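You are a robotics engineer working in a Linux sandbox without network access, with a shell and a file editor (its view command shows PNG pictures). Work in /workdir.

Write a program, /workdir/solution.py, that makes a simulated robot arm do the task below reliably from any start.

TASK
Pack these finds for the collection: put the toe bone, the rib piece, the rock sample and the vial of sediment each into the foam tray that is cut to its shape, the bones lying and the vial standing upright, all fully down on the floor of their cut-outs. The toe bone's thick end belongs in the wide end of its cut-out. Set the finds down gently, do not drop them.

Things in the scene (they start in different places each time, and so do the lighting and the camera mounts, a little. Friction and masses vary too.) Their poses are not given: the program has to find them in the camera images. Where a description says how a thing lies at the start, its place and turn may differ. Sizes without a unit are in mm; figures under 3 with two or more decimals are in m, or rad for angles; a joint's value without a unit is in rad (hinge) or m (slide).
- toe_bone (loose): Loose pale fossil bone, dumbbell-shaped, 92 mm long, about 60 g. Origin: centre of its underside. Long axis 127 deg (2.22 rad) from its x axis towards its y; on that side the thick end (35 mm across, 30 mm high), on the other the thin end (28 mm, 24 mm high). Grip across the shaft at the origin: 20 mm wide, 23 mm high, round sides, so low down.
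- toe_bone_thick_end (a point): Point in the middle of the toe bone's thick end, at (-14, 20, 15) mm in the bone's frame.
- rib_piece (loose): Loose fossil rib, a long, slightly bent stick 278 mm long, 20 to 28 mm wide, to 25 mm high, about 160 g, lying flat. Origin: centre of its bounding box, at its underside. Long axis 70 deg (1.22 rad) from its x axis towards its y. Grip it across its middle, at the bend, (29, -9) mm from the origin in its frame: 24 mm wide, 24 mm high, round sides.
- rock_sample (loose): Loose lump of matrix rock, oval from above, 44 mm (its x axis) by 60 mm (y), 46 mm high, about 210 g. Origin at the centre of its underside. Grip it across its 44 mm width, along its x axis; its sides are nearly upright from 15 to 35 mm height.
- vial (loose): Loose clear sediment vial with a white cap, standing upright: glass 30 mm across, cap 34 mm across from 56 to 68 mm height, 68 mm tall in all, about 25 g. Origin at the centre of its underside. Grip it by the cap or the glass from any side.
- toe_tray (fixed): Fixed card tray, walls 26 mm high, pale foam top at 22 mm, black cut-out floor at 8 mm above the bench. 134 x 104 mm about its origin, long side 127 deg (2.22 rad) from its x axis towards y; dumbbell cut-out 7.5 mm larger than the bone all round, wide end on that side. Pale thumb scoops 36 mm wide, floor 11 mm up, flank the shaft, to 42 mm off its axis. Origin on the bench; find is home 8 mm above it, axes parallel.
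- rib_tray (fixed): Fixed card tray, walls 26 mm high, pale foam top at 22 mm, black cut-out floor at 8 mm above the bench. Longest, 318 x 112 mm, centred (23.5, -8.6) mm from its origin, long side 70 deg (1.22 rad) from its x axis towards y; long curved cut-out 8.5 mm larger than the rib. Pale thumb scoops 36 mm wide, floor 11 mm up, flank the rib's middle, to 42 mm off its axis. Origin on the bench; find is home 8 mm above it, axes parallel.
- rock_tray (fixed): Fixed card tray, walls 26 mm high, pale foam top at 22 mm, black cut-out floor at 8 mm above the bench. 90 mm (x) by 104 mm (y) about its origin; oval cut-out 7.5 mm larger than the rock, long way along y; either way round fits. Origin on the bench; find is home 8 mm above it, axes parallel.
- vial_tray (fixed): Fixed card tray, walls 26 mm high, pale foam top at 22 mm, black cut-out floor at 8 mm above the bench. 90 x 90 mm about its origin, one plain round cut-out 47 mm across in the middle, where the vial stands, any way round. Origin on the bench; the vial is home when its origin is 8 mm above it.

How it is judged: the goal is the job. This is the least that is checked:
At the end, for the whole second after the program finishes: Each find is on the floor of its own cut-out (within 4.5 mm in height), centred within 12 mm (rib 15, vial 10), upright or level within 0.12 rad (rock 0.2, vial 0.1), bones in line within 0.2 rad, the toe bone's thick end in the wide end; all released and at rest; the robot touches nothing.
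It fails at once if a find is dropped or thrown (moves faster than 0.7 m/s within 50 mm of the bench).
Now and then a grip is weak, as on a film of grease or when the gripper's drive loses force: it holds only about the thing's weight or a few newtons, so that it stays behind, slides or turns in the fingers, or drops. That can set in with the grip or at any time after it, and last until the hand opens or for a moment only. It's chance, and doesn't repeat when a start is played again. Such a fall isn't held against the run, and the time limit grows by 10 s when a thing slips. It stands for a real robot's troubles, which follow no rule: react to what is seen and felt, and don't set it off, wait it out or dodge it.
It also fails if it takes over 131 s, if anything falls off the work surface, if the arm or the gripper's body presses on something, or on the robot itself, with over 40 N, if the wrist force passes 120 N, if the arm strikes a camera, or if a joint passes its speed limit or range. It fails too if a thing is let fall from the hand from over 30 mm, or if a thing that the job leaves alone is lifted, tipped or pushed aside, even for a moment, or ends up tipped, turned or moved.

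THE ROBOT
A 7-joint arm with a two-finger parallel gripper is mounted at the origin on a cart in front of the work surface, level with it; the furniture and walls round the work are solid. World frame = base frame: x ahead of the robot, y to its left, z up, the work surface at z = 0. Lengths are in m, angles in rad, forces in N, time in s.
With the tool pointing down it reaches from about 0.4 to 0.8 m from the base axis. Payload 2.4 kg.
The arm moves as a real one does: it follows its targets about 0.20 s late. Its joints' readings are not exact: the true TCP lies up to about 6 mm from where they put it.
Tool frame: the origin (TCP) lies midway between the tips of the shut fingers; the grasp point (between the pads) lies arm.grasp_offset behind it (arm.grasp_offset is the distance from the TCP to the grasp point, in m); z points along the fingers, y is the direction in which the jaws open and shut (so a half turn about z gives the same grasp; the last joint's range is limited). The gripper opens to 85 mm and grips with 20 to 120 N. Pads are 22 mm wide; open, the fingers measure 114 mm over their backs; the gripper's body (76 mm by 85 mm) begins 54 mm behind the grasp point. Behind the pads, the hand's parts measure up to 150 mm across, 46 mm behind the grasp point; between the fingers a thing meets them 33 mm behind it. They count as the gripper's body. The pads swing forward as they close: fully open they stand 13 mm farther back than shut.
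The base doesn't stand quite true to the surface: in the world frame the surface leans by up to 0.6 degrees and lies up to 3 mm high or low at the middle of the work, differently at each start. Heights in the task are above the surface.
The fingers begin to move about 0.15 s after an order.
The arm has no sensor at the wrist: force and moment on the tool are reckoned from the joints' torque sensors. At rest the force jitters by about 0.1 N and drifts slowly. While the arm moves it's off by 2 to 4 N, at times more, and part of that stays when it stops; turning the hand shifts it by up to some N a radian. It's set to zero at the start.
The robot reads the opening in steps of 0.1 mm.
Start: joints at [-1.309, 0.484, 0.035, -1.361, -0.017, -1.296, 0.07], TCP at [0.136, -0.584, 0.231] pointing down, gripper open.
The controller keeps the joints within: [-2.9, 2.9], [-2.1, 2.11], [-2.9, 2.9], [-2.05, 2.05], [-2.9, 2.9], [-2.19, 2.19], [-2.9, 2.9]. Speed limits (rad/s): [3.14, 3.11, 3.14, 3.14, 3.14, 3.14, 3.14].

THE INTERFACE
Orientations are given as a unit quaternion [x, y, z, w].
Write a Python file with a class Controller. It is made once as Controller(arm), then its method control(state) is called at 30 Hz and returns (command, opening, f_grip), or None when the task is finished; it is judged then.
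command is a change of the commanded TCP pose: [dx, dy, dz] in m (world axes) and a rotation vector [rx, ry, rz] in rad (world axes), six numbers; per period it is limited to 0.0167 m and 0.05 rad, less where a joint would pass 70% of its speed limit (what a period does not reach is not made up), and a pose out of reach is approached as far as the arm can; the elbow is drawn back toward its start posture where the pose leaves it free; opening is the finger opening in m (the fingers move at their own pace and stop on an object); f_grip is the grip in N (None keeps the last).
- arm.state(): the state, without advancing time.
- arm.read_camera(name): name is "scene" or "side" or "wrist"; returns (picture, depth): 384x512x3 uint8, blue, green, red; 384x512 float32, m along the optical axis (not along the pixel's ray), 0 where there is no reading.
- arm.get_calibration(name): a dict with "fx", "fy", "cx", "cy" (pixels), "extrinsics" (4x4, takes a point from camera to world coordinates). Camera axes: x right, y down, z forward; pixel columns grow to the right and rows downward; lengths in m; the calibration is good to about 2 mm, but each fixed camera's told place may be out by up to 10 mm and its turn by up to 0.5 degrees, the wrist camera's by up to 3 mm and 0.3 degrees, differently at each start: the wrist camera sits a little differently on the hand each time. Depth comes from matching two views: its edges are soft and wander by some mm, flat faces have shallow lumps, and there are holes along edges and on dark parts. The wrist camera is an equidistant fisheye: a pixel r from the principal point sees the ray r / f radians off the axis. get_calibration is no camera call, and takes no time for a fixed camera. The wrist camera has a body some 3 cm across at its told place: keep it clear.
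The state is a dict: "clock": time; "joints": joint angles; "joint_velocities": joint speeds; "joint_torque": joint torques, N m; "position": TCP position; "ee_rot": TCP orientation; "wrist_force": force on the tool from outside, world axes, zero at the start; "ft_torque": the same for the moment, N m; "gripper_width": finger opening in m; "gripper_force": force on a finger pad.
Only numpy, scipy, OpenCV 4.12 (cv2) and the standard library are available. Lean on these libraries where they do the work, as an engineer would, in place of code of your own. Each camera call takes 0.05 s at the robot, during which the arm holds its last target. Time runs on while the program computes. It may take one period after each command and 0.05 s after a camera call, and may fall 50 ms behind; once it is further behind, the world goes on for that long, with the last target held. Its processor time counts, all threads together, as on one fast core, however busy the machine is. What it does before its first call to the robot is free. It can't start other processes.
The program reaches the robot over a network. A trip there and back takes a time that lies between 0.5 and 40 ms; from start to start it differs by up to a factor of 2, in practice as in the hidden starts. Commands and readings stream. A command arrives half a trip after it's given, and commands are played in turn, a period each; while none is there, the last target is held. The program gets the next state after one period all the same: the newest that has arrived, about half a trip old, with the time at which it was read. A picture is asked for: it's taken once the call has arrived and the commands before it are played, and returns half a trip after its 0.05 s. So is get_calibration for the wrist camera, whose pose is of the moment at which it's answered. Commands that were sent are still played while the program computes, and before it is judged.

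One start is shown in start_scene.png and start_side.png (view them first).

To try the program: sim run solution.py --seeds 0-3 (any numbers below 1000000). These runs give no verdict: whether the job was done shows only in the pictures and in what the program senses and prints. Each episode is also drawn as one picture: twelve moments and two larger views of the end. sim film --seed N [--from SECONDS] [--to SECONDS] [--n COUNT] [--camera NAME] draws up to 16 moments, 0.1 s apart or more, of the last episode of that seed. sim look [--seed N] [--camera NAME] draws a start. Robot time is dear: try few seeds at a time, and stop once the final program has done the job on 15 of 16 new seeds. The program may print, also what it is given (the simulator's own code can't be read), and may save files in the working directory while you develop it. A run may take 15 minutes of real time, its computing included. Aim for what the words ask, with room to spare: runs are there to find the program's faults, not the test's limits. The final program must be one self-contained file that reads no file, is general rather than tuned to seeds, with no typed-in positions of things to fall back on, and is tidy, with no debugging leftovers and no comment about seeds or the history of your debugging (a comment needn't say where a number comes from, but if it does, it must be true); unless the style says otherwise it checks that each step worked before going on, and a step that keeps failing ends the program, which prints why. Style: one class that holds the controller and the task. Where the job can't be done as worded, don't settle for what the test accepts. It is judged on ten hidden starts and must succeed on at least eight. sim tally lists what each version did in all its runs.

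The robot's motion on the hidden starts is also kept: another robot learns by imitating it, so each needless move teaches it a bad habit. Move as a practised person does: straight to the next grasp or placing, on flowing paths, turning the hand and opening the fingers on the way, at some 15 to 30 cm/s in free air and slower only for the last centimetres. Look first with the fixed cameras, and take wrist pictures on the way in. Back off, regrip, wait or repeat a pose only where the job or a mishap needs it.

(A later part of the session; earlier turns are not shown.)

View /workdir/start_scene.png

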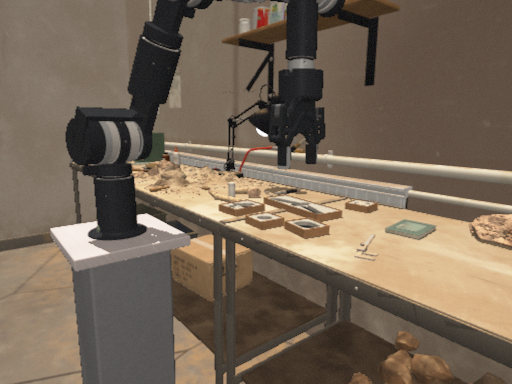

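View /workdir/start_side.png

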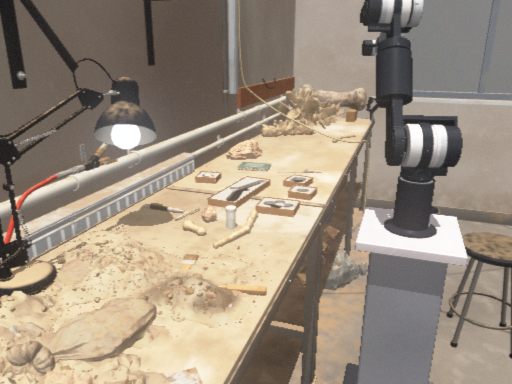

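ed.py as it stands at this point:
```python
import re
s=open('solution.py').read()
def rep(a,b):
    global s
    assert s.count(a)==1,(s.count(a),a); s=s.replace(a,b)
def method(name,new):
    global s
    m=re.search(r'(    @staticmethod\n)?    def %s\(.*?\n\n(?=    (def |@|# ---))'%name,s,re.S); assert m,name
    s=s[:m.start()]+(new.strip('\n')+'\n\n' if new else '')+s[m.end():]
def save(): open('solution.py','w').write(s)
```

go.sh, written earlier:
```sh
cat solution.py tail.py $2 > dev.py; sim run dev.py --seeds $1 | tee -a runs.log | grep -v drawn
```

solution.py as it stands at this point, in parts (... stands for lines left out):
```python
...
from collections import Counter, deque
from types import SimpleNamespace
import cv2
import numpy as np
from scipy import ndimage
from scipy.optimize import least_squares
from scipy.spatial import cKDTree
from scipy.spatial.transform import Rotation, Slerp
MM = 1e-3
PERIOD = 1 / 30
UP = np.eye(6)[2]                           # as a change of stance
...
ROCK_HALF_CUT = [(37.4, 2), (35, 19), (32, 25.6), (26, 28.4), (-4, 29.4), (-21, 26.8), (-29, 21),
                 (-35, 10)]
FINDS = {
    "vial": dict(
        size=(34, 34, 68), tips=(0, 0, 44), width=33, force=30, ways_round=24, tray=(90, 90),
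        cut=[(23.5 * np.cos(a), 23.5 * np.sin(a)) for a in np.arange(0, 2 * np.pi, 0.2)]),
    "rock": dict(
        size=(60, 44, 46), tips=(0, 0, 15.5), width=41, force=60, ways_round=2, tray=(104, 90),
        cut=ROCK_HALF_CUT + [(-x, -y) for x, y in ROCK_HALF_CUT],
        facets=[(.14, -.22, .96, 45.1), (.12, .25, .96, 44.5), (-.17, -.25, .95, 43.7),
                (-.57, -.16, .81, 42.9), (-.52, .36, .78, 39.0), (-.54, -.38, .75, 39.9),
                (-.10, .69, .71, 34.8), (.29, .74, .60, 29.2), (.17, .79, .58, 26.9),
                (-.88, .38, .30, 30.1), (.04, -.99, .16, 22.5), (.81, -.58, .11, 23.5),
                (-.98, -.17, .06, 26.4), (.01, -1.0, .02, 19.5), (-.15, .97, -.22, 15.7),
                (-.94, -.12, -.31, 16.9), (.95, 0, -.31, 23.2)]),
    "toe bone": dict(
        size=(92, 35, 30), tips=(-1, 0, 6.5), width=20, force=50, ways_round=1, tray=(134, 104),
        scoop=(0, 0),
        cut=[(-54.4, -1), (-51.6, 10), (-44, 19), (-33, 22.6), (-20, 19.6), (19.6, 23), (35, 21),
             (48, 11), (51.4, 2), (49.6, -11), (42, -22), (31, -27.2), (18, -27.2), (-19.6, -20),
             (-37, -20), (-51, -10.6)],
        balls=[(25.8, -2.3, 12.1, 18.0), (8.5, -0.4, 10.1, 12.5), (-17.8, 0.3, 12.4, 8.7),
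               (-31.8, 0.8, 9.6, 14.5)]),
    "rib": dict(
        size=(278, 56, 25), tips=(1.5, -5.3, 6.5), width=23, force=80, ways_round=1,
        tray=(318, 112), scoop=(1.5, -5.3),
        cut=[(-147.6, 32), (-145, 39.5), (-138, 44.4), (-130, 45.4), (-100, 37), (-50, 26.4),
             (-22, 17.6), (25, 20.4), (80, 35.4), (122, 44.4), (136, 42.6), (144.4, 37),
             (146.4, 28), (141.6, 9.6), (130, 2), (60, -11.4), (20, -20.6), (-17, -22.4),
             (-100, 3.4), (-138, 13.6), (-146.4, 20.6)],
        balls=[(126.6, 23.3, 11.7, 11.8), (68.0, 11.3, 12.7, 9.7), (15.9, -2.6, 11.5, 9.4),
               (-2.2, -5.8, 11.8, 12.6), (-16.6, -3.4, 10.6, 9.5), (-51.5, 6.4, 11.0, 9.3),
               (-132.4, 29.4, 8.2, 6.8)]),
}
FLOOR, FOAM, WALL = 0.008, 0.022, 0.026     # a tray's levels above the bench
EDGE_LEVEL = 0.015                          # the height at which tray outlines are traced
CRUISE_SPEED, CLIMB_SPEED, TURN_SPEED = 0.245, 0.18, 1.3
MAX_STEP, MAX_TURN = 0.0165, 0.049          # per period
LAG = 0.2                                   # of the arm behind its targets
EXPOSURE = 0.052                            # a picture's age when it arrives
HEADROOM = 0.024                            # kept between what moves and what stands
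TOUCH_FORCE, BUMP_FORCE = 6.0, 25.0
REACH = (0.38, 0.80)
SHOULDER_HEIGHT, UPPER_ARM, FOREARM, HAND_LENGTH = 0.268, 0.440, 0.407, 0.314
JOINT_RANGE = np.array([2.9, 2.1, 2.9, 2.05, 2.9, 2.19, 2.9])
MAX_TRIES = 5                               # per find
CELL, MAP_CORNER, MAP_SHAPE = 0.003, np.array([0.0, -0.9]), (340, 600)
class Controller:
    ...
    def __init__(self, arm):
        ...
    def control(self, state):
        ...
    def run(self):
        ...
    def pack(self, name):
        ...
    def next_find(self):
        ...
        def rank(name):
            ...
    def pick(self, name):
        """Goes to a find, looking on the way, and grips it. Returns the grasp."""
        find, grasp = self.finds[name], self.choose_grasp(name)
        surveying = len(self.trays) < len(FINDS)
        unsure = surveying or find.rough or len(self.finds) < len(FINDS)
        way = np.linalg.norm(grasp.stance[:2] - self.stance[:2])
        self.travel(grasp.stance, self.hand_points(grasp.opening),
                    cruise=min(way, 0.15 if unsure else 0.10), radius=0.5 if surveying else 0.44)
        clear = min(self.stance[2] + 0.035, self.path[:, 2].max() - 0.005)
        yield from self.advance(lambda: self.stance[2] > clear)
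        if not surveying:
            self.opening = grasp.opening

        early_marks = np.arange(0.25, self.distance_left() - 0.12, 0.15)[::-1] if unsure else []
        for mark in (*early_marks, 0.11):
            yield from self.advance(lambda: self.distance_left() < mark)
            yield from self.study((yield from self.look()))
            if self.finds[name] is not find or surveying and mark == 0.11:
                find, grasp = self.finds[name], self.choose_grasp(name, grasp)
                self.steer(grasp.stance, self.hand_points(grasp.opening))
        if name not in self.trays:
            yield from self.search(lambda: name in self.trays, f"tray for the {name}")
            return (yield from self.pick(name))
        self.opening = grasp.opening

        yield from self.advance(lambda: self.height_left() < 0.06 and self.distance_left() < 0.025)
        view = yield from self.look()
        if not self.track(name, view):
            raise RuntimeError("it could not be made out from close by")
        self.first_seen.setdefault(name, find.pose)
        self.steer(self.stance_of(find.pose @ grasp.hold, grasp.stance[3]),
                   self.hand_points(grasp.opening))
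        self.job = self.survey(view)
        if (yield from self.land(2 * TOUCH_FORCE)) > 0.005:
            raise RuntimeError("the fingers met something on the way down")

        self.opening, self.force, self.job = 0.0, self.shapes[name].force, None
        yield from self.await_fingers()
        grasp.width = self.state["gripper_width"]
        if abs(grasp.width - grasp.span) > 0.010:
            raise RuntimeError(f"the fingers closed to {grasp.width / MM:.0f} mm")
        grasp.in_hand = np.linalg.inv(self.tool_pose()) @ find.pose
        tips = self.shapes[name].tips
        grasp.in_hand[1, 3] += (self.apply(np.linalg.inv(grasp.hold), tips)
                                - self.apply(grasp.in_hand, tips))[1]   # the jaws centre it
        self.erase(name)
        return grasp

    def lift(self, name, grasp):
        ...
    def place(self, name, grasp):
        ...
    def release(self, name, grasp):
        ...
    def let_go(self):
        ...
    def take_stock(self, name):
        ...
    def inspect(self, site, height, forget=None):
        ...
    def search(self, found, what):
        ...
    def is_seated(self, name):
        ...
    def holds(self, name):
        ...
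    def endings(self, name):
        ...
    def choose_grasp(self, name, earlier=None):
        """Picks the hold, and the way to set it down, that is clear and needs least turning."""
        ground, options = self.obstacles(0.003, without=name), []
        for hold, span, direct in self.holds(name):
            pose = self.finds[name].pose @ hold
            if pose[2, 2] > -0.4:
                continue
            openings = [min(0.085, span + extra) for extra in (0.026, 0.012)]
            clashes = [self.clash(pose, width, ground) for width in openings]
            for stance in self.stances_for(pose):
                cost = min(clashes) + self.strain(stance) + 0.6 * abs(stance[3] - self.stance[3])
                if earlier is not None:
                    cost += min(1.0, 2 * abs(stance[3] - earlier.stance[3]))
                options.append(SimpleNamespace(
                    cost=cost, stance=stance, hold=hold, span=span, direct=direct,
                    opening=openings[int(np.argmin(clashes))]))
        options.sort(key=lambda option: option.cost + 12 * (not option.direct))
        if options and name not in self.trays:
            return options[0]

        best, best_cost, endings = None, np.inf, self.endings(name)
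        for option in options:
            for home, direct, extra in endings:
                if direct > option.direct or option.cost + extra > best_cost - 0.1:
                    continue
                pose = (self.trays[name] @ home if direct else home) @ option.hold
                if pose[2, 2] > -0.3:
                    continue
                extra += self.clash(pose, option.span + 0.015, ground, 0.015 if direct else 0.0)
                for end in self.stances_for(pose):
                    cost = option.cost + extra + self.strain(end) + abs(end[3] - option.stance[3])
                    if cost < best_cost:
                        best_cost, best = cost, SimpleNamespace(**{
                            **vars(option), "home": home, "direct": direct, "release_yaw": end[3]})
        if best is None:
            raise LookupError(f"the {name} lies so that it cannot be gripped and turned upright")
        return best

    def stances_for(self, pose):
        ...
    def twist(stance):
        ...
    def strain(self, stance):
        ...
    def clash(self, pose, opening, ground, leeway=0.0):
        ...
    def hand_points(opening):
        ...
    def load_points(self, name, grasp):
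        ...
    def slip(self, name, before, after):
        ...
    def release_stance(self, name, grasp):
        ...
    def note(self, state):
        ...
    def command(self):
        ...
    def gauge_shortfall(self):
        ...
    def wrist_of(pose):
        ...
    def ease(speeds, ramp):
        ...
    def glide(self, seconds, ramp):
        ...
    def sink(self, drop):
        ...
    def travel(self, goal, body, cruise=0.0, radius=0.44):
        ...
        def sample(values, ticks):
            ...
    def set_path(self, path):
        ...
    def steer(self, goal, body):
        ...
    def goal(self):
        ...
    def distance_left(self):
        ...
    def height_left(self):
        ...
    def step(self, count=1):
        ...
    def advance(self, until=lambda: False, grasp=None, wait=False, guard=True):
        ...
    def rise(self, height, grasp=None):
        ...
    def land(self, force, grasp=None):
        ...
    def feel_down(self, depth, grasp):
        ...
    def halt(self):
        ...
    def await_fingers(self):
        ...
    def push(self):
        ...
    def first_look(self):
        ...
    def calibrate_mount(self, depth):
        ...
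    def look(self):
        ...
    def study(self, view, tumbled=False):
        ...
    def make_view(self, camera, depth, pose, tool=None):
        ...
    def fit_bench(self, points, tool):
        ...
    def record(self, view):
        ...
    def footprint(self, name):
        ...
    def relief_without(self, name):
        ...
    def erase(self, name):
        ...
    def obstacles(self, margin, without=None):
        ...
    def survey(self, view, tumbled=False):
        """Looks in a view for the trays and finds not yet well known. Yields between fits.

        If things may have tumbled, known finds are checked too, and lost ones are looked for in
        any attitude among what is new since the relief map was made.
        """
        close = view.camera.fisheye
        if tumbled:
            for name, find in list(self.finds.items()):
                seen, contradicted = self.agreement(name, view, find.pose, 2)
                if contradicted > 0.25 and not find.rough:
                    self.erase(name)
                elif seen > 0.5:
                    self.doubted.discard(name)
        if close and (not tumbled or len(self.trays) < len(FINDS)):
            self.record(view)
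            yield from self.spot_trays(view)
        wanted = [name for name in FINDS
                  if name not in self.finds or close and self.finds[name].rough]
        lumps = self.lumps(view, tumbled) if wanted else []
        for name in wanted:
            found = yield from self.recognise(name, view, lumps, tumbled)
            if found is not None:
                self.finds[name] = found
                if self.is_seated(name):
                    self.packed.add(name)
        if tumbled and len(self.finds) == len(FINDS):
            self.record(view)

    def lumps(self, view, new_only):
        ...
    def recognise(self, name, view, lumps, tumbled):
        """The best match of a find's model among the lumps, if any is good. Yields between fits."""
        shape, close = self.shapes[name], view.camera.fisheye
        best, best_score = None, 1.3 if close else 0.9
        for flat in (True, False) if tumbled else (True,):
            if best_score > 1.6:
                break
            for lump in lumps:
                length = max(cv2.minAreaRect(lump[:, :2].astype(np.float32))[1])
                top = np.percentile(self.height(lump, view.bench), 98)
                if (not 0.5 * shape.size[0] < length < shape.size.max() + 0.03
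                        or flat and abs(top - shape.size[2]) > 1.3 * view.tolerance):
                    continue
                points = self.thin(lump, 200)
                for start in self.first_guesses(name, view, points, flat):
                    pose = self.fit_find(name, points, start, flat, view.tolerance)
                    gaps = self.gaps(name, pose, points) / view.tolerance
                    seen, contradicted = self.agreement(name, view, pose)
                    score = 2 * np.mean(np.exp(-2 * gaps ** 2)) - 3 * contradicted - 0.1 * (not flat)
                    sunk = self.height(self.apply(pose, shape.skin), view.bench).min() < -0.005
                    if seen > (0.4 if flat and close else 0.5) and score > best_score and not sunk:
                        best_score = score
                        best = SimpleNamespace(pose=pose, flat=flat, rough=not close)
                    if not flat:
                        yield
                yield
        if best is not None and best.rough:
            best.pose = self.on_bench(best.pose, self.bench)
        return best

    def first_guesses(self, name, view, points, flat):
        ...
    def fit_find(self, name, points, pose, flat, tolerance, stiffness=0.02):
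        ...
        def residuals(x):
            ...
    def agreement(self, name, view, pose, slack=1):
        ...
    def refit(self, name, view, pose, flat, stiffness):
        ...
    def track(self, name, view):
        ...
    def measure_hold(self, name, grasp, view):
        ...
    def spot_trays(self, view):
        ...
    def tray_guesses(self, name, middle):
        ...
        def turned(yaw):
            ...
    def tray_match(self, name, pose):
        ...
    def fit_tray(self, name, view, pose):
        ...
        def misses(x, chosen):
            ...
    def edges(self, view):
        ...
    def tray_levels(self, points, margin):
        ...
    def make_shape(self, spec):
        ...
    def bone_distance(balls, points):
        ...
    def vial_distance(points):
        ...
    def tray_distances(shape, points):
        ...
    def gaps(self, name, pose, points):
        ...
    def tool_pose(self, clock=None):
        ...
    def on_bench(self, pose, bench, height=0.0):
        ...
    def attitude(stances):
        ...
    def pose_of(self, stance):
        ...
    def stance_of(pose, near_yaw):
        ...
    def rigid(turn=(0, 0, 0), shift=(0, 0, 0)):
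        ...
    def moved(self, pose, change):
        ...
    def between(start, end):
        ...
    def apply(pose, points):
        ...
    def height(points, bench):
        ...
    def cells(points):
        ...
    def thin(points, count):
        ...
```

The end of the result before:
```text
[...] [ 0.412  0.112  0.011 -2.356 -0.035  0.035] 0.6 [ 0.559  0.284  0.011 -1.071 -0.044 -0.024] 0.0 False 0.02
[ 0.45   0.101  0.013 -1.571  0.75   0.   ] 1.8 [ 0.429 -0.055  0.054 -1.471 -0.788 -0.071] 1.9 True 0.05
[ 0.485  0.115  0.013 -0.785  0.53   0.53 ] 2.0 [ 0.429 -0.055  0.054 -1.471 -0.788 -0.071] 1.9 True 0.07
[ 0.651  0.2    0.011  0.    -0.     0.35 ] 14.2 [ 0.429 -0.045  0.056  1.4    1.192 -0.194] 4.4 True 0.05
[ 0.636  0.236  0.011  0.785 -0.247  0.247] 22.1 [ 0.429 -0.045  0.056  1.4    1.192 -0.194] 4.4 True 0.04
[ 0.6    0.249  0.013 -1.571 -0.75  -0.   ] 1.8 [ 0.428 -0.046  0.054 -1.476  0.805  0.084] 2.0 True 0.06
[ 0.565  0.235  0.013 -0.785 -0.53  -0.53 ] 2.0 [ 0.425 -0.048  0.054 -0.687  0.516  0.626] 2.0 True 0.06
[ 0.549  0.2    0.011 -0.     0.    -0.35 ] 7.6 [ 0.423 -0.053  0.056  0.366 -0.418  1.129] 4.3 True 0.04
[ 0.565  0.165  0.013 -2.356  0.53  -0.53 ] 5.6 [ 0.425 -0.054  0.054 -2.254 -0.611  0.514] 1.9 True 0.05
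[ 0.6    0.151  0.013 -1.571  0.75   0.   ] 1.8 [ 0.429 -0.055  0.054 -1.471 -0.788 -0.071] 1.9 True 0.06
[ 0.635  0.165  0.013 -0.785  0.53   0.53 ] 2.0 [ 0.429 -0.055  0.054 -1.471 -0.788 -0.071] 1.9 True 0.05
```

```bash
cd /workdir; cat > e2.py <<'E'
from ed import *
rep('''                    if not flat:
                        yield
                yield
''','''                    yield
''')
rep("        lumps = self.lumps(view, tumbled) if wanted else []\n","        lumps = self.lumps(view, tumbled) if wanted else []\n        yield\n")
rep('''        early_marks = np.arange(0.25, self.distance_left() - 0.12, 0.15)[::-1] if unsure else []
        for mark in (*early_marks, 0.11):
''','''        marks = np.arange(0.25, self.distance_left() - 0.12, 0.15) if unsure else []
        marks = [*marks[::-1], 0.11]
        for mark in marks:
''');rep("mark == 0.11","mark == marks[-1]")
rep('''                extra += self.clash(pose, option.span + 0.015, ground, 0.015 if direct else 0.0)
                for end in self.stances_for(pose):
                    cost = option.cost + extra + self.strain(end) + abs(end[3] - option.stance[3])
''','''                for end in self.stances_for(pose):
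                    cost = option.cost + extra + abs(end[3] - option.stance[3])
                    if cost < best_cost:
                        cost += self.strain(end) + self.clash(pose, option.span + 0.015, ground,
                                                              leeway=0.015 if direct else 0.0)
''')
save()
E
python3 e2.py; time sh go.sh 3-6
```

```text
seed 3: ran (43.17 s, 0.3 s of it while the program computed)
  peaks (forces smoothed over 0.04 s; joint_speed as a share of its limit): {'wrist_N': 13.58, 'joint_speed': 0.25}
  printed:
      [0.4] fixed ['vial', 'rock', 'toe bone', 'rib']
      [5.5] GRIP vial [ 0.578  0.085  0.043 -1.309  0.009 -0.006] w 33.0 f 30 cost 0.0 rel -1.24 4  steer [-1.2 -0.1 -1.5 -0. ] steer [0. 0. 0. 0.] steer [-0.7 -0.1 -1.4 -0. ]
    6.2 s, vial: it is slipping in the fingers.
    6.2 s, vial: it slipped out of the fingers.
      [9.1] INSPECT (array([0.572, 0.062]), 0.13) {'rock': '(576.7 326.1 0.0 y1.30 t0.00)', 'toe bone': '(584.7 206.4 0.0 y1.25 t0.00)', 'rib': '(465.7 221.1 0.0 y1.57 t0.00)', 'vial': '(573.5 79.2 -3.7 y0.00 t0.03)'} set() hold BAD [0. 0. 0.] [0 0 0]
      [10.9] GRIP vial [ 0.572  0.08   0.04  -1.309 -0.015 -0.025] w 33.0 f 30 cost 0.0 rel -1.24 4  steer [-1.2  1.5  0.3  0. ]
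    11.5 s, vial: it is slipping in the fingers.
    11.5 s, vial: it slipped out of the fingers.
      [14.0] INSPECT (array([0.567, 0.064]), 0.13) {'rock': '(576.7 326.1 0.0 y1.30 t0.00)', 'toe bone': '(579.1 201.1 -2.9 y1.23 t0.01)', 'rib': '(465.7 221.1 0.0 y1.57 t0.00)', 'vial': '(566.1 77.8 -3.7 y0.00 t0.01)'} set() hold BAD [0. 0. 0.] [0 0 0]
      [15.8] GRIP vial [ 0.566  0.078  0.04  -1.309 -0.004 -0.009] w 33.0 f 30 cost 0.0 rel -1.24 4  steer [-0.8  0.7 -0.6  0. ]
      [19.4]    put (0.1 0.4 -0.2 y-1.57 t0.02) Fz 0.7 hold ok [-2.  -0.  -0.6] [0 0 0] hold ok [ 0.  -0.4 -0.1] [1 1 0] steer [-0.6 -2.8 -0.8 -0.5]
      [23.7] GRIP toe bone [ 0.579  0.2    0.004  1.23   0.001 -0.005] w 18.8 f 49 cost 1.5 rel 0.06 4  steer [ 0.  -1.8  0.1 -0.7]
      [26.7]    put (0.2 -0.1 0.2 y-0.02 t0.00) Fz 0.6 hold ok [3.2 0.  0. ] [ 0  0 -1] hold ok [-0.2  0.  -0.1] [0 0 0] steer [-2.3 -1.1  0.4 -1.2]
      [29.8] GRIP rib [ 0.471  0.218  0.003  1.581 -0.001  0.001] w 21.7 f 79 cost 0.9 rel 1.68 4  steer [ 0.  -1.6 -0.6  0.2]
      [33.3]    put (-0.4 0.5 0.1 y0.00 t0.00) Fz 3.2 hold ok [ 0.9 -0.1 -0.7] [-2  0  0] hold ok [0.2 0.2 0. ] [1 0 0] steer [-0.5  0.1  0.3 -0. ]
      [37.1] GRIP rock [ 0.574  0.32   0.012  1.341 -0.002  0.   ] w 40.6 f 59 cost 0.2 rel 1.32 4  steer [-1.   1.6  0.   0.4]
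      [41.1]    put (0.0 -0.1 -0.1 y-0.01 t0.01) Fz 2.5 hold ok [ 2.2 -0.2 -0.5] [ 0  0 -1] hold ok [-0.3 -0.1 -0.2] [ 1 -1  0] steer [ 0.4 -1.5 -0.5  0.2]
    All four finds are seated in their trays.
      [41.8] d/r_221966570.pkl maxpush 18.2 lean 0.000 j4 -2.001 j7 1.78
seed 4: ran (32.68 s, 0.15 s of it while the program computed)
  peaks (forces smoothed over 0.04 s; joint_speed as a share of its limit): {'wrist_N': 11.01, 'joint_speed': 0.23}
  printed:
      [0.4] fixed ['vial', 'rock', 'toe bone', 'rib']
      [5.4] GRIP vial [ 0.569  0.059  0.046 -1.309  0.005  0.011] w 33.0 f 30 cost 0.0 rel -1.21 4  steer [-10.9   3.8   2.4   0. ] steer [0. 0. 0. 0.] steer [ 1.2 -2.2 -1.2  0. ]
      [7.9]    put (-0.9 -0.0 -0.6 y-2.88 t0.00) Fz 0.2 hold ok [-0.1 -0.1  2.8] [0 0 0] hold ok [ 0.5 -0.5 -0. ] [0 0 0] steer [0.2 0.1 2.8 0.1]
      [10.8] GRIP rib [ 0.465  0.2    0.006 -1.366  0.     0.   ] w 21.6 f 78 cost 0.1 rel -1.48 4  steer [-4.4 -2.2  2.  -1.3]
      [14.2]    put (-1.6 0.2 0.1 y-0.01 t0.01) Fz 1.3 hold ok [-0.8 -0.3  0.1] [1 0 0] hold ok [-0.8 -0.   0.2] [0 0 0] steer [-0.1 -0.7  1.3  0.2]
      [17.5] GRIP toe bone [ 0.579  0.198  0.007 -1.576 -0.004  0.011] w 18.8 f 49 cost 0.1 rel -3.31 4  steer [ 1.1 -1.5  0.7  0.7]
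      [21.7]    put (-0.2 0.9 -0.0 y0.00 t0.00) Fz 1.5 hold ok [-2.3  0.3  0.4] [ 0  0 -1] hold ok [-0.  -0.2  0.7] [ 0  0 -1] steer [-1.4 -1.1  2.6 -2. ]
      [26.6] GRIP rock [ 0.565  0.343  0.015 -1.135 -0.005  0.011] w 39.5 f 57 cost 0.0 rel -1.45 4  steer [-4.5 -1.9 -0.5 -0.3] steer [ 0.6 -2.7  2.3 -0. ]
      [30.6]    put (0.2 -0.1 0.4 y3.14 t0.01) Fz 1.4 hold ok [-2.5  0.6  1.5] [ 0  0 -1] hold ok [ 0.1 -0.4  0.1] [1 1 1] steer [ 1.1 -2.8  1.5  0.2]
    All four finds are seated in their trays.
      [31.4] d/r_176553449.pkl maxpush 14.1 lean 0.000 j4 -1.992 j7 2.61
seed 5: ran (33.82 s, 0.12 s of it while the program computed)
  peaks (forces smoothed over 0.04 s; joint_speed as a share of its limit): {'wrist_N': 13.53, 'joint_speed': 0.26}
  printed:
      [0.4] fixed ['vial', 'rock', 'toe bone', 'rib']
      [6.0] GRIP vial [ 0.565  0.217  0.04  -1.309  0.006  0.008] w 33.0 f 30 cost 0.0 rel -1.23 4  steer [-1.7 -0.4 -3.9  0. ] steer [ 0.4 -1.   0.8  0. ]
      [10.2]    put (-0.2 0.0 0.1 y-1.57 t0.01) Fz 1.9 hold ok [ 1.5 -0.4 -1.7] [0 0 0] hold ok [0.1 0.2 0. ] [0 0 0] steer [-3.8 -0.8 -0.4 -0.3]
      [14.1] GRIP toe bone [ 0.572  0.07   0.004 -1.857  0.013  0.007] w 19.3 f 45 cost 0.4 rel -3.01 4  steer [-2.2 -3.9 -0.8  0.8]
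      [17.0]    put (0.1 -0.1 0.3 y-0.02 t0.00) Fz 2.0 hold ok [ 1.6  0.1 -1.9] [ 0  0 -1] hold ok [-0.5 -0.  -0.1] [ 0  0 -1] steer [-0.2 -4.8 -0.3 -1.9]
      [20.8] GRIP rib [ 0.452  0.239  0.006 -1.616  0.008  0.007] w 21.7 f 78 cost 0.5 rel -1.52 4  steer [-1.6 -3.2 -0.1 -1.2] steer [ 0.7 -5.7 -0.7 -0.4]
      [24.4]    put (0.5 -0.3 0.6 y-0.00 t0.01) Fz 1.6 hold ok [-0.3 -0.2 -0.5] [0 0 0] hold ok [-0.1  0.   0. ] [0 0 0] steer [-0.1 -3.5  1.8  0.6]
      [28.3] GRIP rock [ 0.573  0.354  0.015 -1.383  0.     0.   ] w 40.9 f 60 cost 0.1 rel -1.37 4  steer [-0.3 -4.6 -1.7  4.6]
      [31.8]    put (-0.4 -0.6 0.2 y0.01 t0.02) Fz 2.8 hold ok [ 0.5  0.1 -1.7] [ 0 -2  1] hold ok [-0.   0.1 -0.2] [1 2 0] steer [ 0.4 -2.3 -0.9  0.3]
    All four finds are seated in their trays.
      [32.5] d/r_179775345.pkl maxpush 12.2 lean 0.000 j4 -2.025 j7 2.53
seed 6: ran (34.62 s, 0.28 s of it while the program computed)
  peaks (forces smoothed over 0.04 s; joint_speed as a share of its limit): {'wrist_N': 10.75, 'joint_speed': 0.17}
  printed:
      [0.5] fixed ['vial', 'rock', 'toe bone', 'rib']
      [6.2] GRIP vial [ 0.576  0.209  0.042 -1.309  0.001  0.013] w 33.0 f 30 cost 0.0 rel -1.36 4  steer [ 3.7 -8.4 -1.9  0. ] steer [-0.4 -3.   2.1  0. ]
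      [9.3]    put (0.1 0.2 -0.1 y-0.00 t0.01) Fz 1.0 hold ok [-0.4 -0.1  0.1] [0 0 0] hold ok [ 0.2  0.6 -0.1] [0 0 0] steer [ 0.3 -2.2  0.5 -0. ]
      [12.1] GRIP toe bone [ 0.56   0.072  0.008 -1.208  0.008  0.012] w 19.2 f 48 cost 0.1 rel -3.03 4  steer [-0.8 -3.6 -2.7  0.9]
      [15.8]    put (0.1 0.0 0.2 y0.01 t0.00) Fz 5.8 hold ok [ 1.   0.5 -2.2] [ 0  0 -2] hold ok [ 0.2 -0.1  0.1] [0 0 0] steer [ 0.7 -2.8 -0.8 -1.1]
      [20.4] GRIP rib [ 0.471  0.251  0.006 -1.451  0.001  0.013] w 21.7 f 78 cost 1.0 rel -1.55 4  steer [-0.1 -1.9  0.1  0.9]
      [24.1]    put (-0.2 -0.1 0.4 y0.01 t0.02) Fz 1.1 hold ok [ 0.9 -0.1 -2. ] [-1  0  1] hold ok [0.1 0.2 0.1] [1 0 0] steer [ 0.9  1.8 -0.1  1.4]
      [28.4] GRIP rock [ 0.567  0.335  0.015 -1.455 -0.002  0.012] w 40.9 f 60 cost 0.1 rel -1.41 4  steer [  3.9 -13.5  -0.2  -2.6] REPLAN steer [-0.1  0.2 -0.6  1.4]
      [32.5]    put (0.1 -0.2 0.8 y0.01 t0.01) Fz 3.3 hold ok [ 0.6  0.4 -1.6] [ 1  0 -1] hold ok [ 0.2 -0.   0. ] [0 0 1] steer [ 1.1  1.  -0.9  0.3]
    All four finds are seated in their trays.
      [33.2] d/r_169335428.pkl maxpush 17.2 lean 0.000 j4 -1.978 j7 2.29
4 run

real	3m15.030s
user	0m0.054s
sys	0m0.017s
```

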